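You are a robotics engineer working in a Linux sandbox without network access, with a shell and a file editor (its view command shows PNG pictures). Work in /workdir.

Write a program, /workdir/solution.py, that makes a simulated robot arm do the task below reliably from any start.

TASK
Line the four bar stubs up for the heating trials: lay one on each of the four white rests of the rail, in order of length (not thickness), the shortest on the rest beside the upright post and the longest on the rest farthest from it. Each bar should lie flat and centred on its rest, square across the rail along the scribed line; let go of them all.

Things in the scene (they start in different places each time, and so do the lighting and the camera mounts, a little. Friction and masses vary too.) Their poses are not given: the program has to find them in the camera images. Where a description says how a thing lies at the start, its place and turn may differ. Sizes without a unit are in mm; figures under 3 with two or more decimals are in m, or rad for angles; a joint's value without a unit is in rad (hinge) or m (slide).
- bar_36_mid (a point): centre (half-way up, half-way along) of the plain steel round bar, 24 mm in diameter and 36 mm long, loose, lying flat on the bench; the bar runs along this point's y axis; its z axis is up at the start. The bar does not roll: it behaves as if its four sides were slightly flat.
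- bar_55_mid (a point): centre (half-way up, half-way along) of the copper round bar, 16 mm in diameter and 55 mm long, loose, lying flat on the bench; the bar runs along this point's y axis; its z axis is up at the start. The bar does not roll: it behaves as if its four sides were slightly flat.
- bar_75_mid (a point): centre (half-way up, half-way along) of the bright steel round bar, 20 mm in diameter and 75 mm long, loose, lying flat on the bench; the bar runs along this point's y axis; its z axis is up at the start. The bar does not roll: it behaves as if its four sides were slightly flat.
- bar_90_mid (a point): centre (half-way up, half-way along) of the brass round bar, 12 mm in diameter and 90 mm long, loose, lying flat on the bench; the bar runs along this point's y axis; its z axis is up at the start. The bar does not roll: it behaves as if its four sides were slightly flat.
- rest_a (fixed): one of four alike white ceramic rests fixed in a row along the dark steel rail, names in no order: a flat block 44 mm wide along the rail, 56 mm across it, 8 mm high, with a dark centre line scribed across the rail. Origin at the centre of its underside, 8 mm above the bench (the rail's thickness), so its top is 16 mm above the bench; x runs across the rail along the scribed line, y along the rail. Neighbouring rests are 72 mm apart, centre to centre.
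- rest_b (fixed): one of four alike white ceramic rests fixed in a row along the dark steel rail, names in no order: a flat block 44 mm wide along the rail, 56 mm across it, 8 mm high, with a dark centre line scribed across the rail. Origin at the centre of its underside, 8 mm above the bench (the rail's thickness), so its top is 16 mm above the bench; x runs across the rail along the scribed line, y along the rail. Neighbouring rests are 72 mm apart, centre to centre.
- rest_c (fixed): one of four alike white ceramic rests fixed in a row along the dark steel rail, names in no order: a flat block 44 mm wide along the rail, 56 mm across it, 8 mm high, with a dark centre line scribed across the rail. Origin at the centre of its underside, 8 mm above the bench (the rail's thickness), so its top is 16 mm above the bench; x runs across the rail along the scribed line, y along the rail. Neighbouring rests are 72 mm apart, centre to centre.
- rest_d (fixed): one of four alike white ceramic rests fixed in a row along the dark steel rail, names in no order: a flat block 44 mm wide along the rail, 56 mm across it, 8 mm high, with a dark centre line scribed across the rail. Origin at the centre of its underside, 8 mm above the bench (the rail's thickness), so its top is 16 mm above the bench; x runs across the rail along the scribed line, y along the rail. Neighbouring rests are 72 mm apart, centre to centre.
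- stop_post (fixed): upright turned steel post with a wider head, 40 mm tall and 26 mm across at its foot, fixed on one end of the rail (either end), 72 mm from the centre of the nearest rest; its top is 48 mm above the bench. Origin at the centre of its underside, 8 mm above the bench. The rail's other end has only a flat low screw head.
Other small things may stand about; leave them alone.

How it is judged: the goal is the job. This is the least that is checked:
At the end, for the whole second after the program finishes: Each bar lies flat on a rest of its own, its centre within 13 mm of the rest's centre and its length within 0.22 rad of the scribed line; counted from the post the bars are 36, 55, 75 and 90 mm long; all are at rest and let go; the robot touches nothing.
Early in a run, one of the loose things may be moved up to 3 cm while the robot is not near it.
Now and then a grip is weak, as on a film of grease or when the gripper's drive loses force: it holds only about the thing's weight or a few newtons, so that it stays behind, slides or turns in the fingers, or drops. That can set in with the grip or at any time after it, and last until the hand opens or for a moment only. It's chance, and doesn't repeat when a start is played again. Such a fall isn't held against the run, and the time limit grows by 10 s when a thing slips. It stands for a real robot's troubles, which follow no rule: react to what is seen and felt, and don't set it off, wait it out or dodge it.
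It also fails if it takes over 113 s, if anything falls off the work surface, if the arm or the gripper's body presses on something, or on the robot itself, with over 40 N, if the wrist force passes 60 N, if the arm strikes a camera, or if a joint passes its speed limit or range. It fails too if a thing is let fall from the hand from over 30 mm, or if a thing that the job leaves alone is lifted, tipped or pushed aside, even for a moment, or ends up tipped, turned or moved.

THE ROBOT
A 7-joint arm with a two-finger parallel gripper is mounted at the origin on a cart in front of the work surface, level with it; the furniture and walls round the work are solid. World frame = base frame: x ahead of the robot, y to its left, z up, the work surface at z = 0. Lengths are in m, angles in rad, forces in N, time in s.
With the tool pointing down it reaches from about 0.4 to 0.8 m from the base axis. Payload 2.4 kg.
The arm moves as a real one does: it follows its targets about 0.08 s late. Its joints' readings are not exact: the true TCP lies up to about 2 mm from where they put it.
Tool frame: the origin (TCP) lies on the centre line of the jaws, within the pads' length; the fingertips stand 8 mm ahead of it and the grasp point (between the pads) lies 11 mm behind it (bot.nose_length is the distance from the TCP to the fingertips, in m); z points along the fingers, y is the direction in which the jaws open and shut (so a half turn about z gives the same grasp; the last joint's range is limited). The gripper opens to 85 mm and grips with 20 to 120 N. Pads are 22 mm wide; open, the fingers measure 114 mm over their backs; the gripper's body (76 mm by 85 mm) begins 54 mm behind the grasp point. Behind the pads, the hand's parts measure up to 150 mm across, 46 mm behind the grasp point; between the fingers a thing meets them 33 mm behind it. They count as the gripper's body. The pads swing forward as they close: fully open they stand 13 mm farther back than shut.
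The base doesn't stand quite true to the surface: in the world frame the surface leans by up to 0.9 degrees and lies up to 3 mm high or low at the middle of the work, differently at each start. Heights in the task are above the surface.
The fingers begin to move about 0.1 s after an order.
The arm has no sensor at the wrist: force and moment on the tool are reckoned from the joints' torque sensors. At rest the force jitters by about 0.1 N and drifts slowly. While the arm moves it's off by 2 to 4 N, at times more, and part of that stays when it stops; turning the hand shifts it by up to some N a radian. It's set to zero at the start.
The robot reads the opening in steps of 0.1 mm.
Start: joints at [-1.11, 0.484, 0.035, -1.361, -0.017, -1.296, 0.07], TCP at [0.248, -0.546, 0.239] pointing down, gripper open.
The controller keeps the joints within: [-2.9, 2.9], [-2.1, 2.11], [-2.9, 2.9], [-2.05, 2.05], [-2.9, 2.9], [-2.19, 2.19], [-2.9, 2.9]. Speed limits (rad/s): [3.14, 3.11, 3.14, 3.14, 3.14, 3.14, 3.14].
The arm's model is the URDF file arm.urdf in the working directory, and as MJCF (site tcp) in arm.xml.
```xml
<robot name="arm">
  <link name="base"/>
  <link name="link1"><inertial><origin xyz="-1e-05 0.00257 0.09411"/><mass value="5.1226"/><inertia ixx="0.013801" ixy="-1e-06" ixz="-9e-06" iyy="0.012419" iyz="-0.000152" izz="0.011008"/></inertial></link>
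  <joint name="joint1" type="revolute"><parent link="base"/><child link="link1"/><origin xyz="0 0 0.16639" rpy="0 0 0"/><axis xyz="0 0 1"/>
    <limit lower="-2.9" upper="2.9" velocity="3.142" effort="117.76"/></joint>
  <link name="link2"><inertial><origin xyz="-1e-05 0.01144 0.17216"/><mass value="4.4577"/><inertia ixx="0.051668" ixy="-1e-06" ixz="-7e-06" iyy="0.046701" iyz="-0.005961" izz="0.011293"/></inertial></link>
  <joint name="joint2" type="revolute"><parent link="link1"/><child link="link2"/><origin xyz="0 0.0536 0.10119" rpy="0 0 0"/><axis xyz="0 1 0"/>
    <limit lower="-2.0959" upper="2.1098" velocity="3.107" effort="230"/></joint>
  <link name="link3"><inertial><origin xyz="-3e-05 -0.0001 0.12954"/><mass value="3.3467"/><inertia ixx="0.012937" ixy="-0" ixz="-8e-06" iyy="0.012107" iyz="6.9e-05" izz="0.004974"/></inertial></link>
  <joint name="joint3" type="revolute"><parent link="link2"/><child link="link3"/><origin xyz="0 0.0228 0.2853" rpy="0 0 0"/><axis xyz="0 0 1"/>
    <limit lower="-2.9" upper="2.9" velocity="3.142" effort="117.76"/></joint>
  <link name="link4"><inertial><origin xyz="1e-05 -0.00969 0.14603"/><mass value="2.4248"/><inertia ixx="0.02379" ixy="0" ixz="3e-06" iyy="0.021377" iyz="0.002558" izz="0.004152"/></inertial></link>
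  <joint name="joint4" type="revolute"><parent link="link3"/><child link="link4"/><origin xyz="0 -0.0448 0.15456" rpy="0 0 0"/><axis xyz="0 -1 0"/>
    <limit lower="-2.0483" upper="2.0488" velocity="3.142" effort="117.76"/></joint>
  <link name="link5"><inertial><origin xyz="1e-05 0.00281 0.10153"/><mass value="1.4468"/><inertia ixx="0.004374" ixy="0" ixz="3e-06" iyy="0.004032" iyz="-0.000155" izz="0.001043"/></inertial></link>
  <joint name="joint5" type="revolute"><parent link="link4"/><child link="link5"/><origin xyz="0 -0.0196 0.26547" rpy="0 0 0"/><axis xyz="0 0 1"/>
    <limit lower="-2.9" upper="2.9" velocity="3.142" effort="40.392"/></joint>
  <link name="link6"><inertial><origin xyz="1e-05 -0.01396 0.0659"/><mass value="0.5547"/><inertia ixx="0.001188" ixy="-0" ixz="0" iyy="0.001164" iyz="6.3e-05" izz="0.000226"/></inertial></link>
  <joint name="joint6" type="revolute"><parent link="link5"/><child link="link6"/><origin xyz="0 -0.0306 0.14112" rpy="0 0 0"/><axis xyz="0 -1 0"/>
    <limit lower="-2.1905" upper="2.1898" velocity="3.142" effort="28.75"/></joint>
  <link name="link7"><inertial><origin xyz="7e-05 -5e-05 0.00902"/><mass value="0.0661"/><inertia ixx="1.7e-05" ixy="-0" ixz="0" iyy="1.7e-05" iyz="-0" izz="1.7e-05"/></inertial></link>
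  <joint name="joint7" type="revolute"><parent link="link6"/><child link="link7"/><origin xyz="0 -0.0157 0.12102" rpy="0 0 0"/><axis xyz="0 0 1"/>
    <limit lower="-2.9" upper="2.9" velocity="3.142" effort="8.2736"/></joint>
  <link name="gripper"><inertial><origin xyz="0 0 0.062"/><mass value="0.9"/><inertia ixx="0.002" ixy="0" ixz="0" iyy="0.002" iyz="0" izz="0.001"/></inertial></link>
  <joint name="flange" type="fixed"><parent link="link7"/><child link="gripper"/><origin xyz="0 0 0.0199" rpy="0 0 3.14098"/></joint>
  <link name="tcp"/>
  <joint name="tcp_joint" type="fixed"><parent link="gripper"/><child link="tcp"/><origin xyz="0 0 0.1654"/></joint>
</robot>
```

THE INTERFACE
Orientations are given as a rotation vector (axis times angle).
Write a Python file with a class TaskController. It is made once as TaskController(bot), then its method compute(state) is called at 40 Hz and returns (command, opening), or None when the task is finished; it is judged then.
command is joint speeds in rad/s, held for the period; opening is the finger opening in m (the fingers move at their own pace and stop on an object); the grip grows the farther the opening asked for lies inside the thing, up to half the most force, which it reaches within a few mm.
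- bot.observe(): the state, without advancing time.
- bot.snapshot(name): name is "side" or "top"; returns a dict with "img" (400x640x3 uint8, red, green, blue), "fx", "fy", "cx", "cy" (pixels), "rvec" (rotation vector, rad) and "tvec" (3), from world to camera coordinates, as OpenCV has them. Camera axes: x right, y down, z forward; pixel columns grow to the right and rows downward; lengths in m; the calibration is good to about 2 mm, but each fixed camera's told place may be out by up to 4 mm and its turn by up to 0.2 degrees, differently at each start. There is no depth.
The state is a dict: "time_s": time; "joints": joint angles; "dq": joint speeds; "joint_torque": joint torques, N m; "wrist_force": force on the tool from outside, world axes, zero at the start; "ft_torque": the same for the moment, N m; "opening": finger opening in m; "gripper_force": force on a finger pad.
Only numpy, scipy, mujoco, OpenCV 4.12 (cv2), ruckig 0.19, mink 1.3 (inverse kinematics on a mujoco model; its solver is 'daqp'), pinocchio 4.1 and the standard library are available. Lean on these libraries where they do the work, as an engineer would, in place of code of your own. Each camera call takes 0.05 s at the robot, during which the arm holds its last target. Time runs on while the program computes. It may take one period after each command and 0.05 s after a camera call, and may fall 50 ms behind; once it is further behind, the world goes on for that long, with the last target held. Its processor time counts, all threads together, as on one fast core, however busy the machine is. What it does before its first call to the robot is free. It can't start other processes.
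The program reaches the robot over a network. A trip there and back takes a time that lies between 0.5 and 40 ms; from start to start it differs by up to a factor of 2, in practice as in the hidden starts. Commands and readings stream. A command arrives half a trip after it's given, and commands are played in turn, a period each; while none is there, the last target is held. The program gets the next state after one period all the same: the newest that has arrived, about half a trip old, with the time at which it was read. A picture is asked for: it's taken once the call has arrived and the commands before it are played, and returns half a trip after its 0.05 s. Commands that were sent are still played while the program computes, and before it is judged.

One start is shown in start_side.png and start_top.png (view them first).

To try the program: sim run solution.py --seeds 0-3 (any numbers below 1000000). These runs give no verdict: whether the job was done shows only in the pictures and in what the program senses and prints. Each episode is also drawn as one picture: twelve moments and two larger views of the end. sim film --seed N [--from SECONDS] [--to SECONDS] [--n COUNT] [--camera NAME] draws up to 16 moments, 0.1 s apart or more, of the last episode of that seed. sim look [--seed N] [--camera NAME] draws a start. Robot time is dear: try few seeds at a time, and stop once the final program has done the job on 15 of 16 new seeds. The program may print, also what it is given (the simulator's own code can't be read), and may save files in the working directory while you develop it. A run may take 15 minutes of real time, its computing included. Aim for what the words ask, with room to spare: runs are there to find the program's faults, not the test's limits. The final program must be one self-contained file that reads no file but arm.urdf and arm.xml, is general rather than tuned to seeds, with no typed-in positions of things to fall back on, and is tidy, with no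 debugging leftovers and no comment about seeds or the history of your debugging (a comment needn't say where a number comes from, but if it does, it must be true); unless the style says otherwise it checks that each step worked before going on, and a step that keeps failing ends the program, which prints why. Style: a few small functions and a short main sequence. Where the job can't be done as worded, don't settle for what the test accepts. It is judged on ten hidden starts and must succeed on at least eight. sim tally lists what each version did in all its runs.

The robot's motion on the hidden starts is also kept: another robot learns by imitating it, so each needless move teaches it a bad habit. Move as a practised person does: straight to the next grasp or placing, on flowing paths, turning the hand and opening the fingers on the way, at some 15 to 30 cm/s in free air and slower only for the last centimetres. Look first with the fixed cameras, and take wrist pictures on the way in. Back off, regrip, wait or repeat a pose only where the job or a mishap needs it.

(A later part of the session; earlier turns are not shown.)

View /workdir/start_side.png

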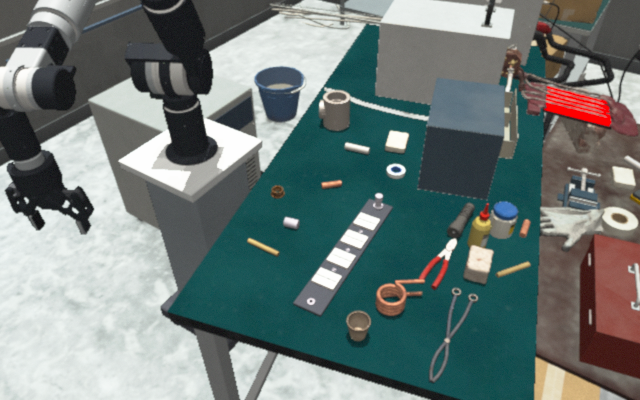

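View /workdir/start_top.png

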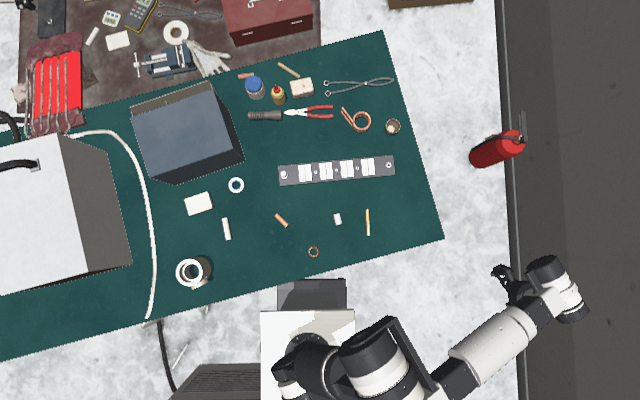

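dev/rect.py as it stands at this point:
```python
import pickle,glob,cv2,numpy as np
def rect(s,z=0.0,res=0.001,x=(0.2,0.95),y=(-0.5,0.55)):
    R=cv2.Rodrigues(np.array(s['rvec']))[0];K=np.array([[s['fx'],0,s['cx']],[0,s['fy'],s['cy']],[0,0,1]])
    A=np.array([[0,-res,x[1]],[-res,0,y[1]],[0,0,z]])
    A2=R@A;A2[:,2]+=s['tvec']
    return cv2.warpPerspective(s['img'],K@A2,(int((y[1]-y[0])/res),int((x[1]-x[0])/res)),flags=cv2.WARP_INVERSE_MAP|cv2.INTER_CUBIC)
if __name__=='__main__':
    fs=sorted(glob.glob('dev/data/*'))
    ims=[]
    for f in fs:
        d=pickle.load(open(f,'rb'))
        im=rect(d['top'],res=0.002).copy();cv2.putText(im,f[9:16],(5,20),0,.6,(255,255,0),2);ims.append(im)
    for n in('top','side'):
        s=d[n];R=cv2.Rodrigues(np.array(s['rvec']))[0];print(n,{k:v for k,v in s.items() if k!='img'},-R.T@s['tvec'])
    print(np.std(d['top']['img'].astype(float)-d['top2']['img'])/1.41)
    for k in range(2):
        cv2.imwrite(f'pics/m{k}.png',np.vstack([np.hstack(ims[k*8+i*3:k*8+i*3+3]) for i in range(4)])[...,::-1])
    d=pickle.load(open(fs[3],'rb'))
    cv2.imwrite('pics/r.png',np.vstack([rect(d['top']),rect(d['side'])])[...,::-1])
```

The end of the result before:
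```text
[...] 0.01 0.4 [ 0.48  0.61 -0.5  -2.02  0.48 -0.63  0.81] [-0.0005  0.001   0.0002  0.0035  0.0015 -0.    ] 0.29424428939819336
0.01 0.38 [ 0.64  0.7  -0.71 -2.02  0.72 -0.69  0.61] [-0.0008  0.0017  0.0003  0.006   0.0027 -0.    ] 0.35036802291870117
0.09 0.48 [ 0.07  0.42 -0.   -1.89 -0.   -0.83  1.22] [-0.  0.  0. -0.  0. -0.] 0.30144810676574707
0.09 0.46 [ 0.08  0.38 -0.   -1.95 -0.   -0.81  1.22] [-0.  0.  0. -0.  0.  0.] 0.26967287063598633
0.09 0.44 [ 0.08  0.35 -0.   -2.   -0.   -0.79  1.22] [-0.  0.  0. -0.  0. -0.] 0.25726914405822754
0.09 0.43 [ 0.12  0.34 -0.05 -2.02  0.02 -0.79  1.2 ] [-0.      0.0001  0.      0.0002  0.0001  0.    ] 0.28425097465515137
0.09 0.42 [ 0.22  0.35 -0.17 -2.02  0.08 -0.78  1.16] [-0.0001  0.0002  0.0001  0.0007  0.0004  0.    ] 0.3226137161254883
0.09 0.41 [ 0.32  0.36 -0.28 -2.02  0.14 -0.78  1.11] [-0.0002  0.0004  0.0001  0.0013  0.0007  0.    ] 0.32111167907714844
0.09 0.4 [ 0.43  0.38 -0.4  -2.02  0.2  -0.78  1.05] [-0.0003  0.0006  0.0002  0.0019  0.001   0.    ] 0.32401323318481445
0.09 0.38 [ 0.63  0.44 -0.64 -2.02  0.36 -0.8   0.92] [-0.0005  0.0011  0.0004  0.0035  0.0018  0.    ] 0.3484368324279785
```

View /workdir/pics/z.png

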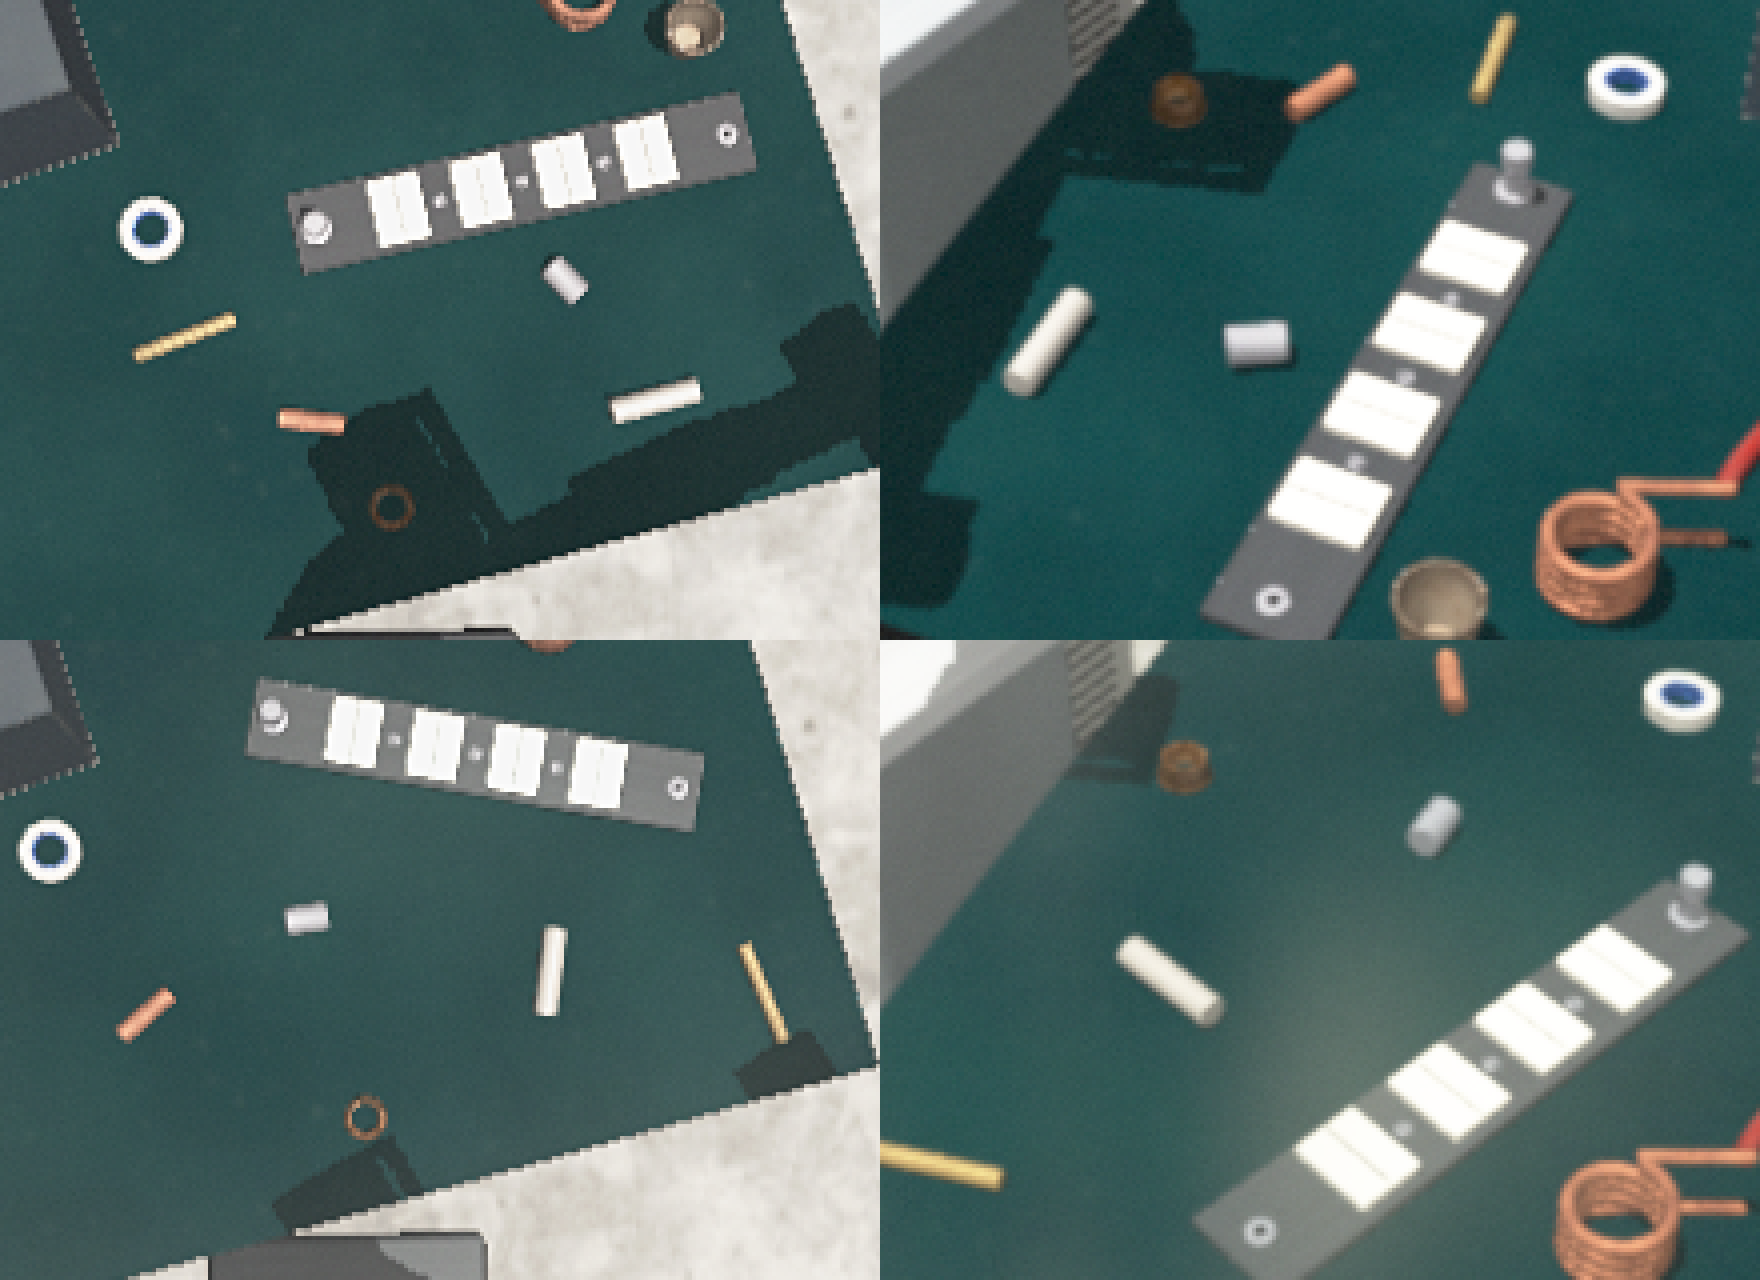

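```bash
cd /workdir; cat > dev/vis.py <<'E'
from dataclasses import dataclass
import cv2
import numpy as np
from scipy.optimize import minimize
cv2.setNumThreads(1)

REST_TOP, REST_PITCH, REST_SIZE = 0.016, 0.072, (0.056, 0.044)
REST_OFFSETS = REST_PITCH * np.array([-1.5, -0.5, 0.5, 1.5])
WORK_CENTRE, WORK_RADIUS = np.array([0.55, -0.08]), 0.48
REACH = (0.36, 0.82)

def rot(yaw):
    c, s = np.cos(yaw), np.sin(yaw)
    return np.array([[c, -s], [s, c]])

def wrap(a):
    return (a + np.pi / 2) % np.pi - np.pi / 2

class Camera:
    def __init__(self, shot):
        R = cv2.Rodrigues(np.asarray(shot["rvec"], float))[0]
        K = np.array([[shot["fx"], 0, shot["cx"]], [0, shot["fy"], shot["cy"]], [0, 0, 1]])
        self.P = K @ np.c_[R, shot["tvec"]]
        self.eye = -R.T @ shot["tvec"]
    def slope(self, xy):
        return (self.eye[:2] - xy) / self.eye[2]
    def patch(self, image, pose, height, shape, res):
        M = np.zeros((4, 3))
        M[:2, :2] = rot(pose[2]) * res
        M[:2, 2] = pose[:2] - M[:2, :2] @ ((np.array(shape[::-1]) - 1) / 2)
        M[2:, 2] = height, 1
        return cv2.warpPerspective(image, self.P @ M, shape[::-1], flags=cv2.INTER_LINEAR | cv2.WARP_INVERSE_MAP)

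def draw(polygons, margin, res):
    half = np.ceil((np.abs(np.vstack(polygons)).max(0) + margin) / res).astype(int)
    fine = np.zeros((2 * half[::-1] + 1) * 4, np.uint8)
    for p in polygons:
        cv2.fillConvexPoly(fine, cv2.convexHull(np.int32(np.round((p / res + half) * 4 + 1.5))), 255)
    return cv2.GaussianBlur(cv2.resize(fine, None, fx=.25, fy=.25, interpolation=cv2.INTER_AREA).astype(np.float32), (0, 0), 0.0015 / res)

@dataclass
class Bar:
    length: float
    diameter: float
    colour: tuple
    def template(self, slope, res):
        t = np.linspace(0, 2 * np.pi, 16, endpoint=False)
        disc = self.diameter / 2 * (np.outer(np.cos(t), [0, 1]) + np.outer(np.sin(t), slope))
        end = np.array([self.length / 2, 0])
        return draw([np.vstack([disc - end, disc + end])], 0.008, res)

def rests_template(slope, res):
    corners = np.array([[1, 1], [1, -1], [-1, -1], [-1, 1]]) * REST_SIZE / 2
    return draw([corners + [0, y] for y in REST_OFFSETS], 0.007, res)

def search(cam, image, template, height, centre, radius, steps=18, res=0.004):
    best = (-1, None)
    for yaw in np.arange(steps) * np.pi / steps:
        tpl = template(cam.slope(centre) @ rot(yaw), res)
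        n = int(radius / res)
        area = cam.patch(image, np.r_[centre, yaw], height, (tpl.shape[0] + 2 * n, tpl.shape[1] + 2 * n), res)
        _, score, _, at = cv2.minMaxLoc(cv2.matchTemplate(area, tpl, cv2.TM_CCOEFF_NORMED))
        if score > best[0]:
            best = score, np.r_[centre + rot(yaw) @ (np.array(at) - n) * res, yaw]
    return refine(cam, image, template, height, best[1])

def refine(cam, image, template, height, pose, res=0.002):
    tpl = template(cam.slope(pose[:2]) @ rot(pose[2]), res)
    shape = tpl.shape
    tpl = (tpl - tpl.mean()).ravel()
    tpl /= np.linalg.norm(tpl)
    unit = np.array([0.002, 0.002, 0.05])
    def misfit(step):
        seen = cam.patch(image, pose + step * unit, height, shape, res).ravel()
        seen -= seen.mean()
        return -(seen @ tpl) / (np.linalg.norm(seen) + 1e-6)
    fit = minimize(misfit, np.zeros(3), method="Nelder-Mead", options=dict(initial_simplex=np.vstack([np.zeros(3), np.eye(3)]), xatol=0.05, fatol=1e-3, maxfev=90))
    return pose + fit.x * unit, -fit.fun
BARS=[Bar(.036,.024,0),Bar(.055,.016,0),Bar(.075,.020,0),Bar(.090,.012,0)]
E
cat > dev/t1.py <<'E'
import sys,pickle,glob,time;sys.path.insert(0,'dev')
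from vis import *
np.set_printoptions(precision=3,suppress=True,linewidth=200)
ims=[]
for f in sorted(glob.glob('dev/data/*')):
    d=pickle.load(open(f,'rb'));T,S=Camera(d['top']),Camera(d['side'])
    it,is_=[d[n]['img'][...,0].astype(np.float32) for n in('top','side')]
    t0=time.time()
    p,s=search(T,it,rests_template,REST_TOP,WORK_CENTRE,.45,30)
    p2,s2=search(S,is_,rests_template,REST_TOP,p[:2],.02,30)
    print(f,'rail',p,round(s,2),round(s2,2),(p2-p)*1000,round(time.time()-t0,2))
    ims.append(np.vstack([c.patch(d[n]['img'],pp+[0,0,np.pi/2],h,(50,220),.002) for c,n,pp,h in((T,'top',p,.04),(S,'side',p2,.044))]))
    for b in BARS:
        t0=time.time()
        p,s=search(T,it,b.template,b.diameter/2,WORK_CENTRE,.45);t1=time.time()
        p2,s2=search(S,is_,b.template,b.diameter/2,p[:2],.02)
        print('   ',b.length,p,round(s,2),round(s2,2),((p2-p)*1000).round(1),T.patch(d['top']['img'],p,b.diameter/2,(3,12),.002).mean((0,1)).round(),S.patch(d['side']['img'],p2,b.diameter/2,(3,12),.002).mean((0,1)).round(),round(t1-t0,3),round(time.time()-t1,3))
cv2.imwrite('pics/z.png',cv2.resize(np.vstack([np.hstack(ims[i*4:i*4+4]) for i in range(5)]),None,fx=2,fy=2)[...,::-1])
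E
OMP_NUM_THREADS=1 python dev/t1.py
```

View /workdir/pics/z.png

```text
dev/data/s000.pkl rail [ 0.674 -0.131  2.866] 0.95 0.94 [-2.982  2.36   9.008] 0.17
    0.036 [ 0.485 -0.018  1.051] 0.98 0.95 [-7.9  7.8 33.7] [240. 240. 240.] [219. 223. 226.] 0.06 0.014
    0.055 [ 0.545 -0.135  1.831] 0.99 0.97 [-7.1  6.7 10.4] [230. 171. 142.] [232. 165. 133.] 0.068 0.016
    0.075 [0.411 0.122 2.324] 0.99 0.96 [-10.1   9.7 -12. ] [247. 245. 242.] [245. 245. 241.] 0.072 0.021
    0.09 [ 0.513 -0.328  2.75 ] 0.99 0.99 [-5.6  4.1 -0.3] [230. 206. 154.] [223. 199. 138.] 0.08 0.019
dev/data/s001.pkl rail [ 0.549 -0.07   0.249] 0.95 0.9 [ 7.48  -8.171  1.804] 0.18
    0.036 [0.421 0.222 2.973] 0.98 0.95 [  3.1  -3.5 -20.2] [221. 220. 211.] [215. 217. 211.] 0.062 0.015
    0.055 [ 0.386 -0.276 -0.028] 0.98 0.98 [  0.7  -2.9 -19.1] [232. 169. 135.] [239. 168. 126.] 0.062 0.014
    0.075 [0.397 0.154 0.068] 0.99 0.96 [  2.1  -2.8 -28.1] [245. 242. 234.] [247. 243. 233.] 0.057 0.016
    0.09 [ 0.429 -0.13   2.575] 0.99 0.99 [ 3.4 -4.2 -7.2] [229. 202. 145.] [227. 196. 129.] 0.066 0.017
dev/data/s002.pkl rail [ 0.619 -0.163  2.91 ] 0.96 0.93 [ 2.295 -2.007 13.565] 0.17
    0.036 [ 0.43  -0.337  1.757] 0.97 0.94 [  1.9  -0.3 -27.9] [222. 220. 216.] [232. 234. 235.] 0.065 0.025
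    0.055 [0.435 0.156 0.148] 0.96 0.94 [-5.   3.1 10.7] [232. 178. 146.] [202. 139. 111.] 0.075 0.018
    0.075 [ 0.524 -0.059  1.75 ] 0.99 0.97 [-2.1  2.  12.1] [241. 237. 230.] [251. 251. 249.] 0.077 0.023
    0.09 [0.491 0.249 0.584] 0.97 0.95 [-5.2  4.9 30. ] [228. 205. 153.] [196. 173. 120.] 0.09 0.023
dev/data/s003.pkl rail [ 0.622 -0.112  0.047] 0.94 0.94 [ 5.313 -0.831 -1.703] 0.21
    0.036 [0.535 0.154 1.653] 0.97 0.92 [ 3.8 -0.3 51.1] [240. 236. 238.] [211. 206. 212.] 0.052 0.015
    0.055 [ 0.511 -0.245  2.379] 0.98 0.97 [  2.5   2.5 -10. ] [238. 182. 154.] [234. 167. 132.] 0.054 0.019
    0.075 [0.462 0.082 2.19 ] 0.99 0.96 [ 4.9 -0.3  2.5] [248. 248. 247.] [248. 246. 243.] 0.085 0.02
    0.09 [ 0.405 -0.216  2.867] 0.98 0.97 [ 5.1 -0.3 -1.8] [236. 216. 168.] [224. 198. 137.] 0.077 0.017
dev/data/s004.pkl rail [ 0.635 -0.2    2.904] 0.93 0.95 [ 4.485 -2.98   0.558] 0.15
    0.036 [0.433 0.085 0.922] 0.98 0.94 [-2.5  3.3 -5.1] [245. 243. 245.] [227. 224. 231.] 0.061 0.014
    0.055 [ 0.491 -0.31  -0.011] 0.98 0.98 [ -1.4   0.  -16.3] [246. 202. 167.] [244. 181. 142.] 0.061 0.015
    0.075 [0.443 0.186 2.644] 0.99 0.96 [ -3.8   3.  -10.1] [247. 248. 248.] [250. 249. 245.] 0.068 0.016
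    0.09 [ 0.434 -0.021  0.256] 0.99 0.98 [-3.2  1.  -2.2] [247. 232. 181.] [235. 213. 145.] 0.069 0.02
dev/data/s005.pkl rail [ 0.625 -0.165  3.016] 0.93 0.92 [ 2.476 -3.101 14.986] 0.15
    0.036 [ 0.487 -0.102  1.18 ] 0.98 0.94 [-3.3  2.6 30.7] [247. 246. 246.] [240. 231. 233.] 0.051 0.017
    0.055 [0.553 0.113 0.212] 0.98 0.96 [-6.4  5.4 14.4] [247. 201. 163.] [249. 188. 142.] 0.053 0.014
    0.075 [ 0.426 -0.302  1.795] 0.99 0.97 [-1.2 -0.5 11.2] [247. 247. 247.] [252. 250. 244.] 0.054 0.025
    0.09 [0.444 0.154 1.403] 0.99 0.98 [-6.5  6.1 19.6] [244. 227. 171.] [233. 204. 133.] 0.095 0.022
dev/data/s006.pkl rail [ 0.614 -0.196  3.074] 0.93 0.93 [ 3.963  4.286 -4.754] 0.23
    0.036 [0.49 0.08 2.67] 0.98 0.96 [  0.3   8.8 -39.5] [246. 245. 247.] [240. 237. 245.] 0.087 0.022
    0.055 [0.431 0.233 1.486] 0.98 0.96 [ 0.3 10.1 35.2] [243. 193. 165.] [242. 179. 146.] 0.09 0.027
    0.075 [ 0.5   -0.046  1.396] 0.99 0.98 [0.2 9.8 6.1] [246. 246. 246.] [252. 251. 251.] 0.092 0.024
    0.09 [ 0.38  -0.315  1.866] 0.99 0.98 [-1.1 10.3  3.9] [239. 223. 177.] [234. 213. 151.] 0.09 0.025
dev/data/s007.pkl rail [ 0.681 -0.057  2.987] 0.94 0.95 [-3.609  0.74   8.755] 0.22
    0.036 [ 0.57  -0.035  2.145] 0.97 0.89 [ -7.1   4.7 -11.1] [237. 237. 235.] [208. 214. 212.] 0.057 0.015
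    0.055 [0.358 0.322 0.87 ] 0.99 0.94 [-8.8  8.3 33.4] [240. 185. 155.] [220. 157. 126.] 0.056 0.016
    0.075 [ 0.4   -0.213  0.016] 0.98 0.96 [ -6.2   1.2 -14.1] [248. 247. 246.] [247. 247. 244.] 0.057 0.017
    0.09 [ 0.55  -0.118  2.854] 0.98 0.97 [-6.1  2.2 -1.2] [239. 220. 169.] [224. 201. 138.] 0.063 0.018
dev/data/s008.pkl rail [ 0.629 -0.066  0.16 ] 0.94 0.93 [ 4.179 -5.734 -0.604] 0.19
    0.036 [0.329 0.266 0.152] 0.97 0.92 [ -1.2  -1.8 -10.3] [247. 247. 247.] [237. 236. 233.] 0.055 0.018
    0.055 [0.469 0.08  0.223] 0.99 0.96 [-0.5 -1.9 -3.2] [247. 202. 161.] [243. 176. 131.] 0.051 0.015
    0.075 [ 0.508 -0.009 -0.006] 0.99 0.97 [ -0.7  -1.3 -24. ] [247. 248. 246.] [250. 247. 237.] 0.068 0.019
    0.09 [ 0.493 -0.355  0.643] 0.99 0.98 [ 0.1 -1.3 -8.2] [246. 230. 172.] [242. 218. 142.] 0.079 0.024
dev/data/s009.pkl rail [ 0.644 -0.028  0.154] 0.94 0.94 [-6.259 -2.536  4.417] 0.24
    0.036 [0.538 0.063 0.626] 0.97 0.93 [-11.1   1.9 -49.7] [242. 243. 242.] [234. 239. 240.] 0.069 0.013
    0.055 [ 0.444 -0.167  1.707] 0.99 0.97 [-11.2   3.3  17.2] [244. 193. 159.] [235. 167. 133.] 0.053 0.014
    0.075 [0.486 0.218 0.438] 0.99 0.94 [-12.4   2.2 -15.3] [247. 247. 246.] [247. 246. 243.] 0.061 0.016
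    0.09 [ 0.534 -0.287  1.827] 0.99 0.98 [-9.4  1.9  8.3] [237. 217. 163.] [228. 202. 138.] 0.08 0.023
dev/data/s010.pkl rail [ 0.663 -0.129  2.942] 0.95 0.93 [-0.121  1.975  4.363] 0.22
    0.036 [0.522 0.021 1.706] 0.97 0.95 [-6.1  7.9 24.8] [231. 229. 231.] [197. 200. 201.] 0.084 0.016
    0.055 [0.443 0.163 2.265] 0.99 0.97 [-9.2 11.9  4. ] [234. 173. 143.] [224. 155. 119.] 0.07 0.016
    0.075 [ 0.471 -0.189  2.989] 0.98 0.97 [ -6.1   5.9 -11.9] [245. 242. 237.] [243. 240. 229.] 0.071 0.014
    0.09 [ 0.447 -0.374  0.354] 0.97 0.99 [-4.7  3.5 -6.7] [231. 206. 156.] [232. 205. 137.] 0.066 0.017
dev/data/s011.pkl rail [ 0.66  -0.125  2.878] 0.95 0.94 [ 8.881 -1.671  1.442] 0.25
    0.036 [ 0.541 -0.013  2.976] 0.97 0.97 [  5.3   0.2 -30.5] [238. 237. 236.] [205. 209. 210.] 0.086 0.02
    0.055 [0.504 0.078 0.914] 0.99 0.97 [ 6.1  1.2 18.8] [222. 161. 134.] [233. 168. 135.] 0.09 0.024
    0.075 [ 0.496 -0.367  0.05 ] 0.99 0.98 [5.1 0.1 2.4] [243. 241. 237.] [233. 230. 225.] 0.093 0.022
    0.09 [0.439 0.188 1.951] 0.98 0.98 [ 5.7 -0.4  0.5] [226. 202. 153.] [224. 200. 139.] 0.093 0.024
dev/data/s012.pkl rail [ 0.67  -0.043  2.96 ] 0.93 0.94 [-3.047 -1.042  1.497] 0.24
    0.036 [0.441 0.282 0.068] 0.97 0.93 [-7.7 -2.5 78.4] [244. 245. 244.] [227. 235. 233.] 0.089 0.024
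    0.055 [ 0.383 -0.178  2.878] 0.98 0.96 [-6.2 -0.8  3.6] [240. 189. 158.] [234. 167. 133.] 0.092 0.023
    0.075 [0.506 0.008 2.733] 0.99 0.96 [-7.5  0.5  9.8] [247. 247. 246.] [245. 245. 242.] 0.096 0.027
    0.09 [ 0.548 -0.318  2.103] 0.99 0.99 [-6.6  3.1  5.9] [236. 217. 166.] [226. 202. 139.] 0.094 0.022
dev/data/s013.pkl rail [ 0.681 -0.07   3.007] 0.94 0.92 [-2.955 -0.059  1.112] 0.25
    0.036 [ 0.476 -0.027  2.675] 0.98 0.95 [ -9.4   5.8 -47.8] [244. 246. 244.] [233. 240. 238.] 0.092 0.021
    0.055 [0.516 0.126 2.201] 0.98 0.97 [-9.6  7.1 12. ] [235. 181. 152.] [234. 168. 134.] 0.095 0.024
    0.075 [ 0.436 -0.138  0.273] 0.98 0.97 [-10.1   5.3  -9.6] [246. 245. 243.] [245. 244. 241.] 0.099 0.028
    0.09 [ 0.418 -0.312  1.706] 0.98 0.98 [-8.4  4.6 11.8] [227. 208. 159.] [219. 193. 134.] 0.106 0.03
dev/data/s014.pkl rail [ 0.619 -0.141  0.205] 0.96 0.92 [ 2.353 -8.824 -2.709] 0.28
    0.036 [ 0.534 -0.175  0.742] 0.98 0.96 [-0.5 -5.6  5.9] [235. 231. 232.] [221. 220. 222.] 0.102 0.023
    0.055 [0.42  0.043 1.444] 0.98 0.96 [ 1.3 -8.4  9.2] [234. 173. 144.] [220. 150. 116.] 0.107 0.027
    0.075 [ 0.43  -0.247  1.808] 0.99 0.97 [-0.1 -5.7 -3.9] [247. 246. 243.] [242. 237. 229.] 0.1 0.027
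    0.09 [0.493 0.149 1.915] 0.99 0.98 [ 1.5 -9.6  1. ] [234. 210. 157.] [220. 191. 129.] 0.102 0.024
dev/data/s015.pkl rail [ 0.563 -0.078  2.886] 0.93 0.92 [ 4.459 -5.193  8.732] 0.2
    0.036 [0.403 0.126 2.418] 0.98 0.95 [ -0.9   0.1 -11.3] [246. 247. 247.] [239. 240. 240.] 0.08 0.022
    0.055 [ 0.426 -0.378  0.315] 0.97 0.98 [ 1.8 -4.1 -0.1] [244. 206. 174.] [250. 195. 151.] 0.087 0.025
    0.075 [ 0.377 -0.201  0.348] 0.98 0.98 [ 0.5 -2.4 -7.9] [247. 247. 247.] [253. 253. 252.] 0.086 0.021
    0.09 [0.473 0.137 1.316] 0.99 0.97 [-0.8  0.5 18.1] [242. 227. 176.] [235. 214. 144.] 0.088 0.018
dev/data/s016.pkl rail [ 0.638 -0.127  3.057] 0.94 0.94 [ 3.434  0.638 -4.455] 0.2
    0.036 [0.442 0.273 2.021] 0.97 0.94 [  1.7  -0.3 -23.3] [243. 245. 242.] [219. 226. 219.] 0.063 0.02
    0.055 [ 0.554 -0.074  0.918] 0.99 0.98 [ 0.2  4.1 -6. ] [244. 193. 159.] [244. 180. 138.] 0.073 0.02
    0.075 [ 0.495 -0.158  2.598] 0.99 0.97 [-1.2  4.2 -4.9] [247. 247. 246.] [252. 251. 247.] 0.077 0.027
    0.09 [ 0.5   -0.287  2.546] 0.99 0.99 [-1.3  4.6  0.1] [242. 224. 170.] [235. 212. 142.] 0.096 0.029
dev/data/s017.pkl rail [ 0.667 -0.112  3.062] 0.95 0.92 [ 3.073 -7.909  8.986] 0.26
    0.036 [0.426 0.083 1.447] 0.97 0.95 [-1.1 -3.8  8.9] [235. 230. 223.] [227. 221. 214.] 0.1 0.026
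    0.055 [0.417 0.247 1.393] 0.98 0.96 [-2.1 -1.7 38.6] [233. 168. 133.] [238. 162. 119.] 0.093 0.025
    0.075 [ 0.508 -0.241  2.971] 0.98 0.98 [ 0.4 -6.6 -4.9] [245. 241. 232.] [249. 243. 230.] 0.096 0.029
    0.09 [ 0.398 -0.144  1.303] 0.99 0.98 [ 1.3 -6.2 10.6] [227. 197. 143.] [235. 202. 126.] 0.094 0.031
dev/data/s018.pkl rail [ 0.663 -0.159  2.906] 0.95 0.93 [-3.646  0.779  6.507] 0.26
    0.036 [ 0.54  -0.07   2.129] 0.98 0.93 [-8.   4.3  6.4] [233. 234. 232.] [214. 218. 219.] 0.093 0.025
    0.055 [ 0.461 -0.304  1.463] 0.98 0.97 [-6.5  2.2  6.9] [235. 175. 143.] [229. 159. 124.] 0.094 0.027
    0.075 [0.425 0.086 1.323] 0.99 0.95 [-8.4  5.2 20.6] [247. 246. 242.] [239. 235. 228.] 0.103 0.028
    0.09 [0.439 0.201 2.81 ] 0.98 0.97 [-10.3   6.    0.4] [235. 211. 158.] [216. 187. 126.] 0.093 0.028
dev/data/s019.pkl rail [ 0.625 -0.07   2.895] 0.95 0.93 [ 1.769 -8.444  9.432] 0.25
    0.036 [0.492 0.136 2.83 ] 0.97 0.94 [ -2.9  -4.7 -41.7] [239. 238. 234.] [225. 229. 224.] 0.089 0.029
    0.055 [ 0.552 -0.372  1.687] 0.98 0.98 [ 0.4 -6.6 10.5] [235. 175. 145.] [228. 159. 124.] 0.093 0.026
    0.075 [ 0.452 -0.111  2.023] 0.99 0.98 [-0.7 -6.5 11.7] [246. 245. 244.] [245. 244. 238.] 0.093 0.026
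    0.09 [0.445 0.005 0.898] 0.98 0.97 [-0.6 -6.  18.2] [227. 203. 153.] [223. 197. 133.] 0.095 0.025
```

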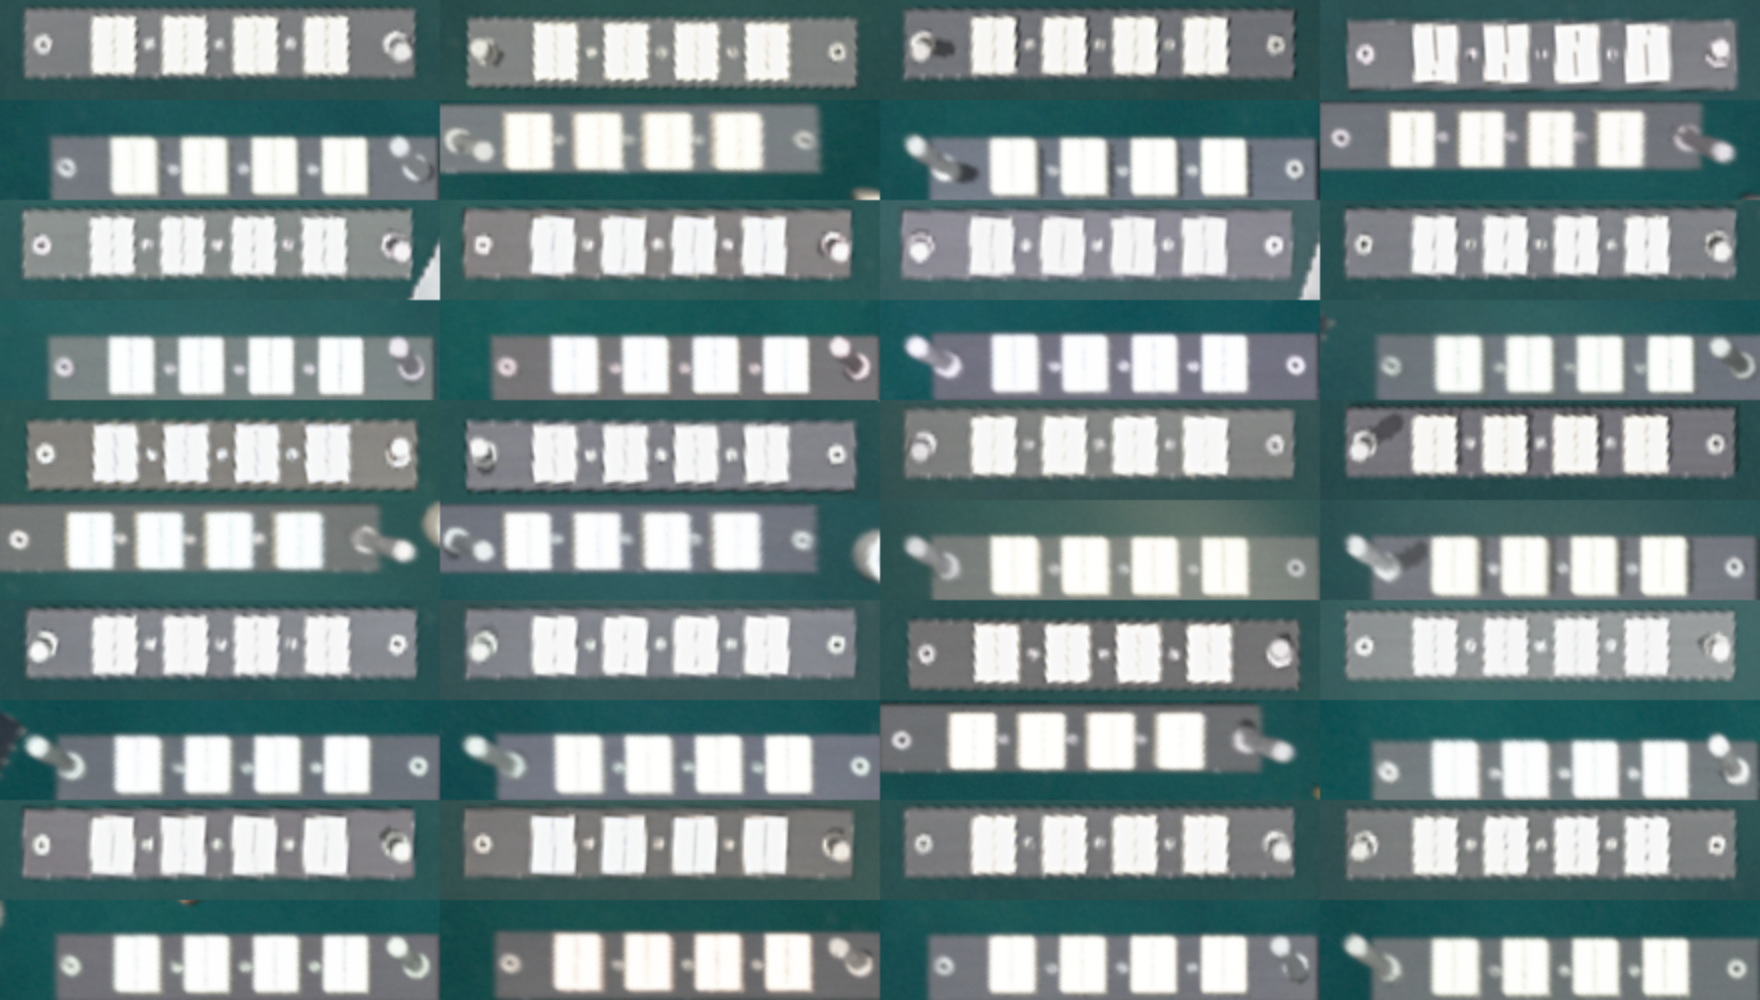

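```bash
cd /workdir; cat > solution.py <<'E'
"""Lay four bar stubs on the rail's rests in order of length, the shortest beside the post."""
import os
from dataclasses import dataclass

import cv2
import mink
import mujoco
import numpy as np
from ruckig import InputParameter, OutputParameter, Result, Ruckig, Synchronization
from scipy.optimize import minimize

cv2.setNumThreads(1)

REST_TOP, REST_SIZE = 0.016, np.array([0.056, 0.044, 0.008])
REST_OFFSETS = 0.072 * np.array([-1.5, -0.5, 0.5, 1.5])
POST_OFFSET, POST_TOP = 0.180, 0.048
WORK_CENTRE, WORK_RADIUS = np.array([0.55, -0.06]), 0.45
DT = 0.025
SPEED, TURN_SPEED, CREEP = 0.28, 1.8, 0.02
CRUISE = 0.075


class Failure(Exception):
    pass


def rot(yaw):
    c, s = np.cos(yaw), np.sin(yaw)
    return np.array([[c, -s], [s, c]])


def wrap(angle):
    return (angle + np.pi / 2) % np.pi - np.pi / 2


class Camera:
    def __init__(self, shot):
        R = cv2.Rodrigues(np.asarray(shot["rvec"], float))[0]
        K = np.array([[shot["fx"], 0, shot["cx"]], [0, shot["fy"], shot["cy"]], [0, 0, 1]])
        self.P = K @ np.c_[R, shot["tvec"]]
        self.eye = -R.T @ shot["tvec"]

    def slope(self, xy):
        return (self.eye[:2] - xy) / self.eye[2]

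    def correct(self, shift, bench):
        C = np.eye(4)
        C[:2, 3] = shift
        C[2, [0, 1, 3]] = bench
        self.P = self.P @ C

    def patch(self, image, pose, height, shape, res):
        M = np.zeros((4, 3))
        M[:2, :2] = rot(pose[2]) * res
        M[:2, 2] = pose[:2] - M[:2, :2] @ ((np.array(shape[::-1]) - 1) / 2)
        M[2:, 2] = height, 1
        return cv2.warpPerspective(image, self.P @ M, shape[::-1], flags=cv2.INTER_LINEAR | cv2.WARP_INVERSE_MAP)


def draw(outlines, res, margin=0.008):
    half = np.ceil((np.abs(np.vstack(outlines)).max(0) + margin) / res).astype(int)
    fine = np.zeros((2 * half[::-1] + 1) * 4, np.uint8)
    for points in outlines:
        cv2.fillConvexPoly(fine, cv2.convexHull(np.int32(np.round((points / res + half) * 4 + 1.5))), 255)
    coarse = cv2.resize(fine, None, fx=0.25, fy=0.25, interpolation=cv2.INTER_AREA)
    return cv2.GaussianBlur(np.float32(coarse) / 255, (0, 0), 0.0015 / res)


def rests_template(slope, res):
    corners = (np.indices((2, 2, 2)).reshape(3, -1).T - 0.5) * REST_SIZE
    outline = corners[:, :2] - corners[:, 2:] * slope
    return draw([outline + [0, y] for y in REST_OFFSETS], res)


@dataclass(eq=False)
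class Bar:
    length: float
    diameter: float
    pose: np.ndarray = None
    rest: np.ndarray = None

    def template(self, slope, res):
        t = np.linspace(0, 2 * np.pi, 16, endpoint=False)
        disc = self.diameter / 2 * (np.outer(np.cos(t), [0, 1]) + np.outer(np.sin(t), slope))
        end = np.array([self.length / 2, 0])
        return draw([np.vstack([disc - end, disc + end])], res)


def search(cam, image, template, height, centre, radius, turns=18, res=0.004):
    best = -np.inf, None
    n = int(radius / res)
    for yaw in np.arange(turns) * np.pi / turns:
        tpl = template(cam.slope(centre) @ rot(yaw), res)
        area = cam.patch(image, np.r_[centre, yaw], height, (tpl.shape[0] + 2 * n, tpl.shape[1] + 2 * n), res)
        _, score, _, at = cv2.minMaxLoc(cv2.matchTemplate(area, tpl, cv2.TM_CCOEFF_NORMED))
        if score > best[0]:
            best = score, np.r_[centre + rot(yaw) @ (np.array(at) - n) * res, yaw]
    return refine(cam, image, template, height, best[1])


def refine(cam, image, template, height, pose, res=0.002):
    tpl = template(cam.slope(pose[:2]) @ rot(pose[2]), res)
    unit = np.array([0.002, 0.002, 0.05])

    def misfit(step):
        seen = cam.patch(image, pose + step * unit, height, tpl.shape, res)
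        return -np.corrcoef(seen.ravel(), tpl.ravel())[0, 1]

    fit = minimize(misfit, np.zeros(3), method="Nelder-Mead",
                   options=dict(initial_simplex=np.eye(4, 3, -1), xatol=0.1, fatol=1e-3, maxfev=70))
    return pose + fit.x * unit, -fit.fun


def reconcile(top, side, pairs):
    rows, gaps = [], []
    for a, b in pairs:
        lever = np.r_[a[:2] - WORK_CENTRE, 1]
        rows.append(np.c_[np.outer(side.slope(a[:2]) - top.slope(a[:2]), lever), np.eye(2), -np.eye(2)])
        gaps.append(a[:2] - b[:2])
    A = np.vstack(rows)
    prior = 0.001 / np.array([0.007, 0.007, 0.002, 0.0025, 0.0025, 0.0035, 0.0035])
    x = np.linalg.solve(A.T @ A + np.diag(prior ** 2), A.T @ np.hstack(gaps))
    bench = np.r_[x[:2], x[2] - x[:2] @ WORK_CENTRE]
    top.correct(x[3:5], bench)
    side.correct(x[5:], bench)
    return bench


class Scene:
    def __init__(self, bot):
        self.bot = bot
        shots = {n: bot.snapshot(n) for n in ("top", "side")}
        self.cams = top, side = [Camera(s) for s in shots.values()]
        red = [np.float32(s["img"][..., 0]) for s in shots.values()]
        self.bars = [Bar(.036, .024), Bar(.055, .016), Bar(.075, .020), Bar(.090, .012)]
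        things = [(rests_template, 0.012, 30, 0.008)] + [(b.template, 0.6 * b.diameter, 18, 0.005) for b in self.bars]
        pairs = []
        for template, height, turns, res in things:
            a, _ = search(top, red[0], template, height, WORK_CENTRE, WORK_RADIUS, turns, res)
            b, _ = search(side, red[1], template, height, a[:2], 0.02, turns)
            pairs.append((a, b))
        self.bench = reconcile(top, side, pairs)
        rail, *poses = [refine(top, red[0], t[0], t[1], p[0])[0] for t, p in zip(things, pairs)]
        along = rot(rail[2])[:, 1]
        glow = [side.patch(red[1], rail + np.r_[s * POST_OFFSET * along, 0], POST_TOP, (5, 5), 0.002).mean() for s in (-1, 1)]
        if glow[1] > glow[0]:
            along = -along
        for bar, pose, offset in zip(self.bars, poses, REST_OFFSETS):
            bar.rest = np.r_[rail[:2] + offset * along, wrap(rail[2])]
            bar.pose = pose


class Profile:
    def __init__(self, start, acceleration):
        n = len(start)
        self.otg, self.inp, self.out = Ruckig(n, DT), InputParameter(n), OutputParameter(n)
        self.inp.current_position = self.inp.target_position = list(start)
        self.inp.max_velocity = [SPEED] * n
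        self.inp.max_acceleration = acceleration
        self.inp.max_jerk = [8 * a for a in acceleration]
        self.inp.synchronization = Synchronization.Phase
        self.left = 0.0

    @property
    def at(self):
        return np.array(self.inp.current_position)

    def aim(self, goal, limits, arrival_speed=0.0):
        self.inp.target_position, self.inp.max_velocity = list(goal), list(limits)
        self.inp.target_velocity = [arrival_speed] * len(goal)
        self.left = np.inf

    def jump(self, position):
        self.inp.current_position = self.inp.target_position = list(position)
        self.inp.current_velocity = self.inp.current_acceleration = self.inp.target_velocity = [0.0] * len(position)
        self.left = 0.0

    def step(self):
        if self.left > 0:
            self.otg.update(self.inp, self.out)
            self.out.pass_to_input(self.inp)
            self.left = max(self.out.trajectory.duration - self.out.time, 0.0)


class Arm:
    def __init__(self, state, nose, bench):
        model = mujoco.MjModel.from_xml_path("arm.xml")
        self.state, self.nose, self.bench = state, nose, bench
        self.target, self.actual = mink.Configuration(model), mink.Configuration(model)
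        self.target.update(state["joints"])
        self.tool = mink.FrameTask("tcp", "site", position_cost=1.0, orientation_cost=0.3)
        self.elbow = mink.PostureTask(model, cost=[0, 0, 0.02, 0, 0, 0, 0])
        self.limits = [mink.ConfigurationLimit(model, min_distance_from_limits=0.02),
                       mink.VelocityLimit(model, {f"joint{i}": 2.6 for i in range(1, 8)})]
        x, y, yaw, height = self.measure()
        self.across, self.up = Profile([x, y, yaw], [1.0, 1.0, 7.0]), Profile([height], [1.2])
        self.opening = 0.085
        self.swivel = state["joints"][2]

    def measure(self):
        self.actual.update(self.state["joints"])
        T = self.actual.get_transform_frame_to_world("tcp", "site").as_matrix()
        x, y, z = T[:3, 3]
        return x, y, np.arctan2(T[1, 0], T[0, 0]), z - self.nose - self.bench @ [x, y, 1]

    def tick(self):
        self.across.step()
        self.up.step()
        x, y, yaw = self.across.at
        z = self.up.at[0] + self.nose + self.bench @ [x, y, 1]
        R = mink.SO3.from_rpy_radians(np.pi, 0, yaw)
        self.tool.set_target(mink.SE3.from_rotation_and_translation(R, np.array([x, y, z])))
        want = -0.15 * np.logaddexp(0, (0.455 - np.hypot(x, y)) / 0.015)
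        self.swivel += np.clip(want - self.swivel, -0.03, 0.03) if self.across.left else 0
        self.elbow.set_target(np.eye(7)[2] * self.swivel)
        speeds = mink.solve_ik(self.target, [self.tool, self.elbow], DT, "daqp", 1e-6, limits=self.limits)
        self.target.integrate_inplace(speeds, DT)
        yield speeds, self.opening

    def head_for(self, pose):
        way = np.abs(pose[:2] - self.across.at[:2]) + 1e-6
        self.across.aim(pose, [SPEED * way.max() / np.linalg.norm(way)] * 2 + [TURN_SPEED])

    def travel(self, pose, opening):
        clear = min(self.up.at[0] + 0.022, CRUISE - 0.01)
        self.up.aim([CRUISE], [0.2])
        while self.up.at[0] < clear:
            yield from self.tick()
        self.opening = opening
        self.head_for(pose)
        while self.across.left > 0.35:
            yield from self.tick()

    def touch_down(self, height):
        self.up.aim([height + 0.010], [0.2], -CREEP)
        while self.up.left:
            yield from self.tick()
        self.up.aim([height - 0.012], [CREEP])
        forces = []
        while self.up.left:
            yield from self.tick()
            forces.append(self.state["wrist_force"][2])
            if len(forces) > 6 and forces[-1] > np.median(forces[-10:-2]) + 4:
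                break
        print("touch", round(self.state["time_s"], 2), height, self.measure()[3], self.up.at, np.round(forces[-6:], 1))
        self.up.jump([self.measure()[3]])

    def wait(self, n):
        for _ in range(n):
            yield from self.tick()


def swing(opening):
    return 0.057 - np.sqrt(0.057 ** 2 - (opening / 2 - 0.005) ** 2)


def job(bot, scene, arm):
    todo = list(scene.bars)
    while todo:
        bar = min(todo, key=lambda b: np.linalg.norm(b.pose[:2] - arm.across.at[:2]))
        todo.remove(bar)
        pose = np.r_[bar.pose[:2], bar.rest[2] + wrap(bar.pose[2] - bar.rest[2])]
        yield from arm.travel(pose, bar.diameter + 0.022)
        bot.snapshot("side")
        yield from arm.touch_down(-swing(arm.opening))
        arm.up.aim(arm.up.at + swing(arm.opening) + 0.001, [0.05])
        arm.opening = bar.diameter - 0.008
        yield from arm.wait(24)
        bot.snapshot("top")
        yield from arm.travel(bar.rest, arm.opening)
        yield from arm.touch_down(REST_TOP + 0.001)
        arm.opening = bar.diameter + 0.022
        yield from arm.wait(16)
        bot.snapshot("top"), bot.snapshot("side")
    arm.up.aim([0.15], [0.25])
    yield from arm.wait(40)
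    bot.snapshot("top"), bot.snapshot("side")


class TaskController:
    def __init__(self, bot):
        self.scene = Scene(bot)
        self.arm = Arm(bot.observe(), bot.nose_length, self.scene.bench)
        self.steps = job(bot, self.scene, self.arm)

    def compute(self, state):
        self.arm.state = state
        return next(self.steps, None)
E
cat > dev/logwrap.py <<'E'

import pickle, time
_Inner = TaskController
class _Bot:
    def __init__(s, bot): s.bot, s.shots, s.nose_length = bot, [], bot.nose_length
    def observe(s): return s.bot.observe()
    def snapshot(s, n):
        r = s.bot.snapshot(n); s.shots.append((n, s.bot.observe(), r)); return r
class TaskController:
    def __init__(s, bot):
        s.bot = _Bot(bot); s.c = _Inner(s.bot); s.log = []
    def compute(s, st):
        t = time.process_time()
        r = s.c.compute(st)
        a = getattr(s.c, 'arm', None)
        if r is not None:
            s.log.append(dict(st, cmd=r[0], op=r[1], ref=np.r_[a.across.at, a.up.at], qt=a.target.q, cpu=time.process_time() - t))
            if 'MISCHIEF' in globals(): r = MISCHIEF(s, st, r)
        else:
            f = '/workdir/dev/logs/%d_%d.pkl' % (time.time(), os.getpid()); print('LOG', f)
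            sc = s.c.scene
            pickle.dump(dict(log=s.log, shots=s.bot.shots, bench=sc.bench, rests=[b.rest for b in sc.bars]), open(f, 'wb'))
        return r
E
cat > dev/run.sh <<'E'
#!/bin/bash
# usage: run.sh seeds [extra.py]
cd /workdir; mkdir -p dev/logs; cat solution.py dev/logwrap.py $2 > dev_logged.py
sim run dev_logged.py --seeds $1 | tee dev/last.txt | grep -v LOG
awk '/^seed/{s=$2; sub(":","",s)} /LOG/{system("mv " $2 " dev/logs/s" s ".pkl")}' dev/last.txt; rm dev_logged.py
E
chmod +x dev/run.sh; dev/run.sh 0-1; ls pics
```

```text
seed 0: ran (27.61 s, 0.17 s of it while the program computed)
  peaks (forces smoothed over 0.04 s; joint_speed as a share of its limit): {'wrist_N': 35.27, 'joint_speed': 0.56}
  printed:
    touch 2.77 -0.001277473136979873 -0.0005684530588206318 [-0.00325806] [-1.6 -1.7 -1.7 -2.1 -2.  12.4]
    touch 6.18 0.017 0.01665887327359927 [0.01396158] [-1.9 -2.4 -2.3 -2.6 -2.4 10.5]
    touch 8.96 -0.0017460408658347831 -0.00131809251447288 [-0.00417977] [-0.1  0.1 -0.2 -0.1  0.2 19.2]
    touch 11.69 0.017 0.01690668806227749 [0.01396158] [-3.1 -2.6 -2.4 -2.2 -2.4  8.7]
    touch 14.57 -0.00291673086804016 -0.0021895303619169286 [-0.00473339] [-0.4 -0.1 -0.1 -0.  -0.3 16.4]
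    touch 17.71 0.017 0.015894096074538337 [0.01296158] [-3.1 -3.3 -3.6 -2.  -0.9  8.9]
    touch 21.32 -0.002291682533640281 -0.0015447875450857393 [-0.00417085] [ 0.5  0.9  0.8  0.7  1.  34.1]
    touch 24.68 0.017 0.016949175652135134 [0.01396158] [-2.9 -2.7 -2.5 -2.6 -2.2  7.2]
seed 1: stopped at 18.80 s: the force at the wrist passed 60 N (18.8 s, 0.15 s of it while the program computed)
  peaks (forces smoothed over 0.04 s; joint_speed as a share of its limit): {'wrist_N': 79.64, 'joint_speed': 0.46}
  printed:
    touch 2.62 -0.0017460408658347831 -0.0003968594627147811 [-0.00317977] [-1.  -0.8 -0.8 -0.8  2.7 28.1]
    touch 5.58 0.017 0.016727302414928084 [0.01396158] [ 0.8  0.6  0.6  0.5  0.5 14.8]
    touch 8.12 -0.001277473136979873 0.00023486011356631264 [-0.00225806] [ 1.5  1.1  1.5  1.5  1.6 18. ]
    touch 10.88 0.017 0.017696236156157445 [0.01496158] [-0.9 -0.5 -0.5 -0.5 -0.6 17.8]
    touch 13.43 -0.002291682533640281 0.0003504968520410554 [-0.00217085] [ 0.6  0.6  0.9  0.9  1.  11. ]
    touch 16.37 0.017 0.017390995190601954 [0.01446158] [-1.4 -1.7 -1.6 -1.6  1.9 21.9]
seed 0 drawn, picture: /workdir/pics/film_22_0.png
seed 1 drawn, picture: /workdir/pics/film_22_1.png
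2 run
film_22_0.png
film_22_1.png
look_1.png
look_2.png
m0.png
m1.png
r.png
z.png
```

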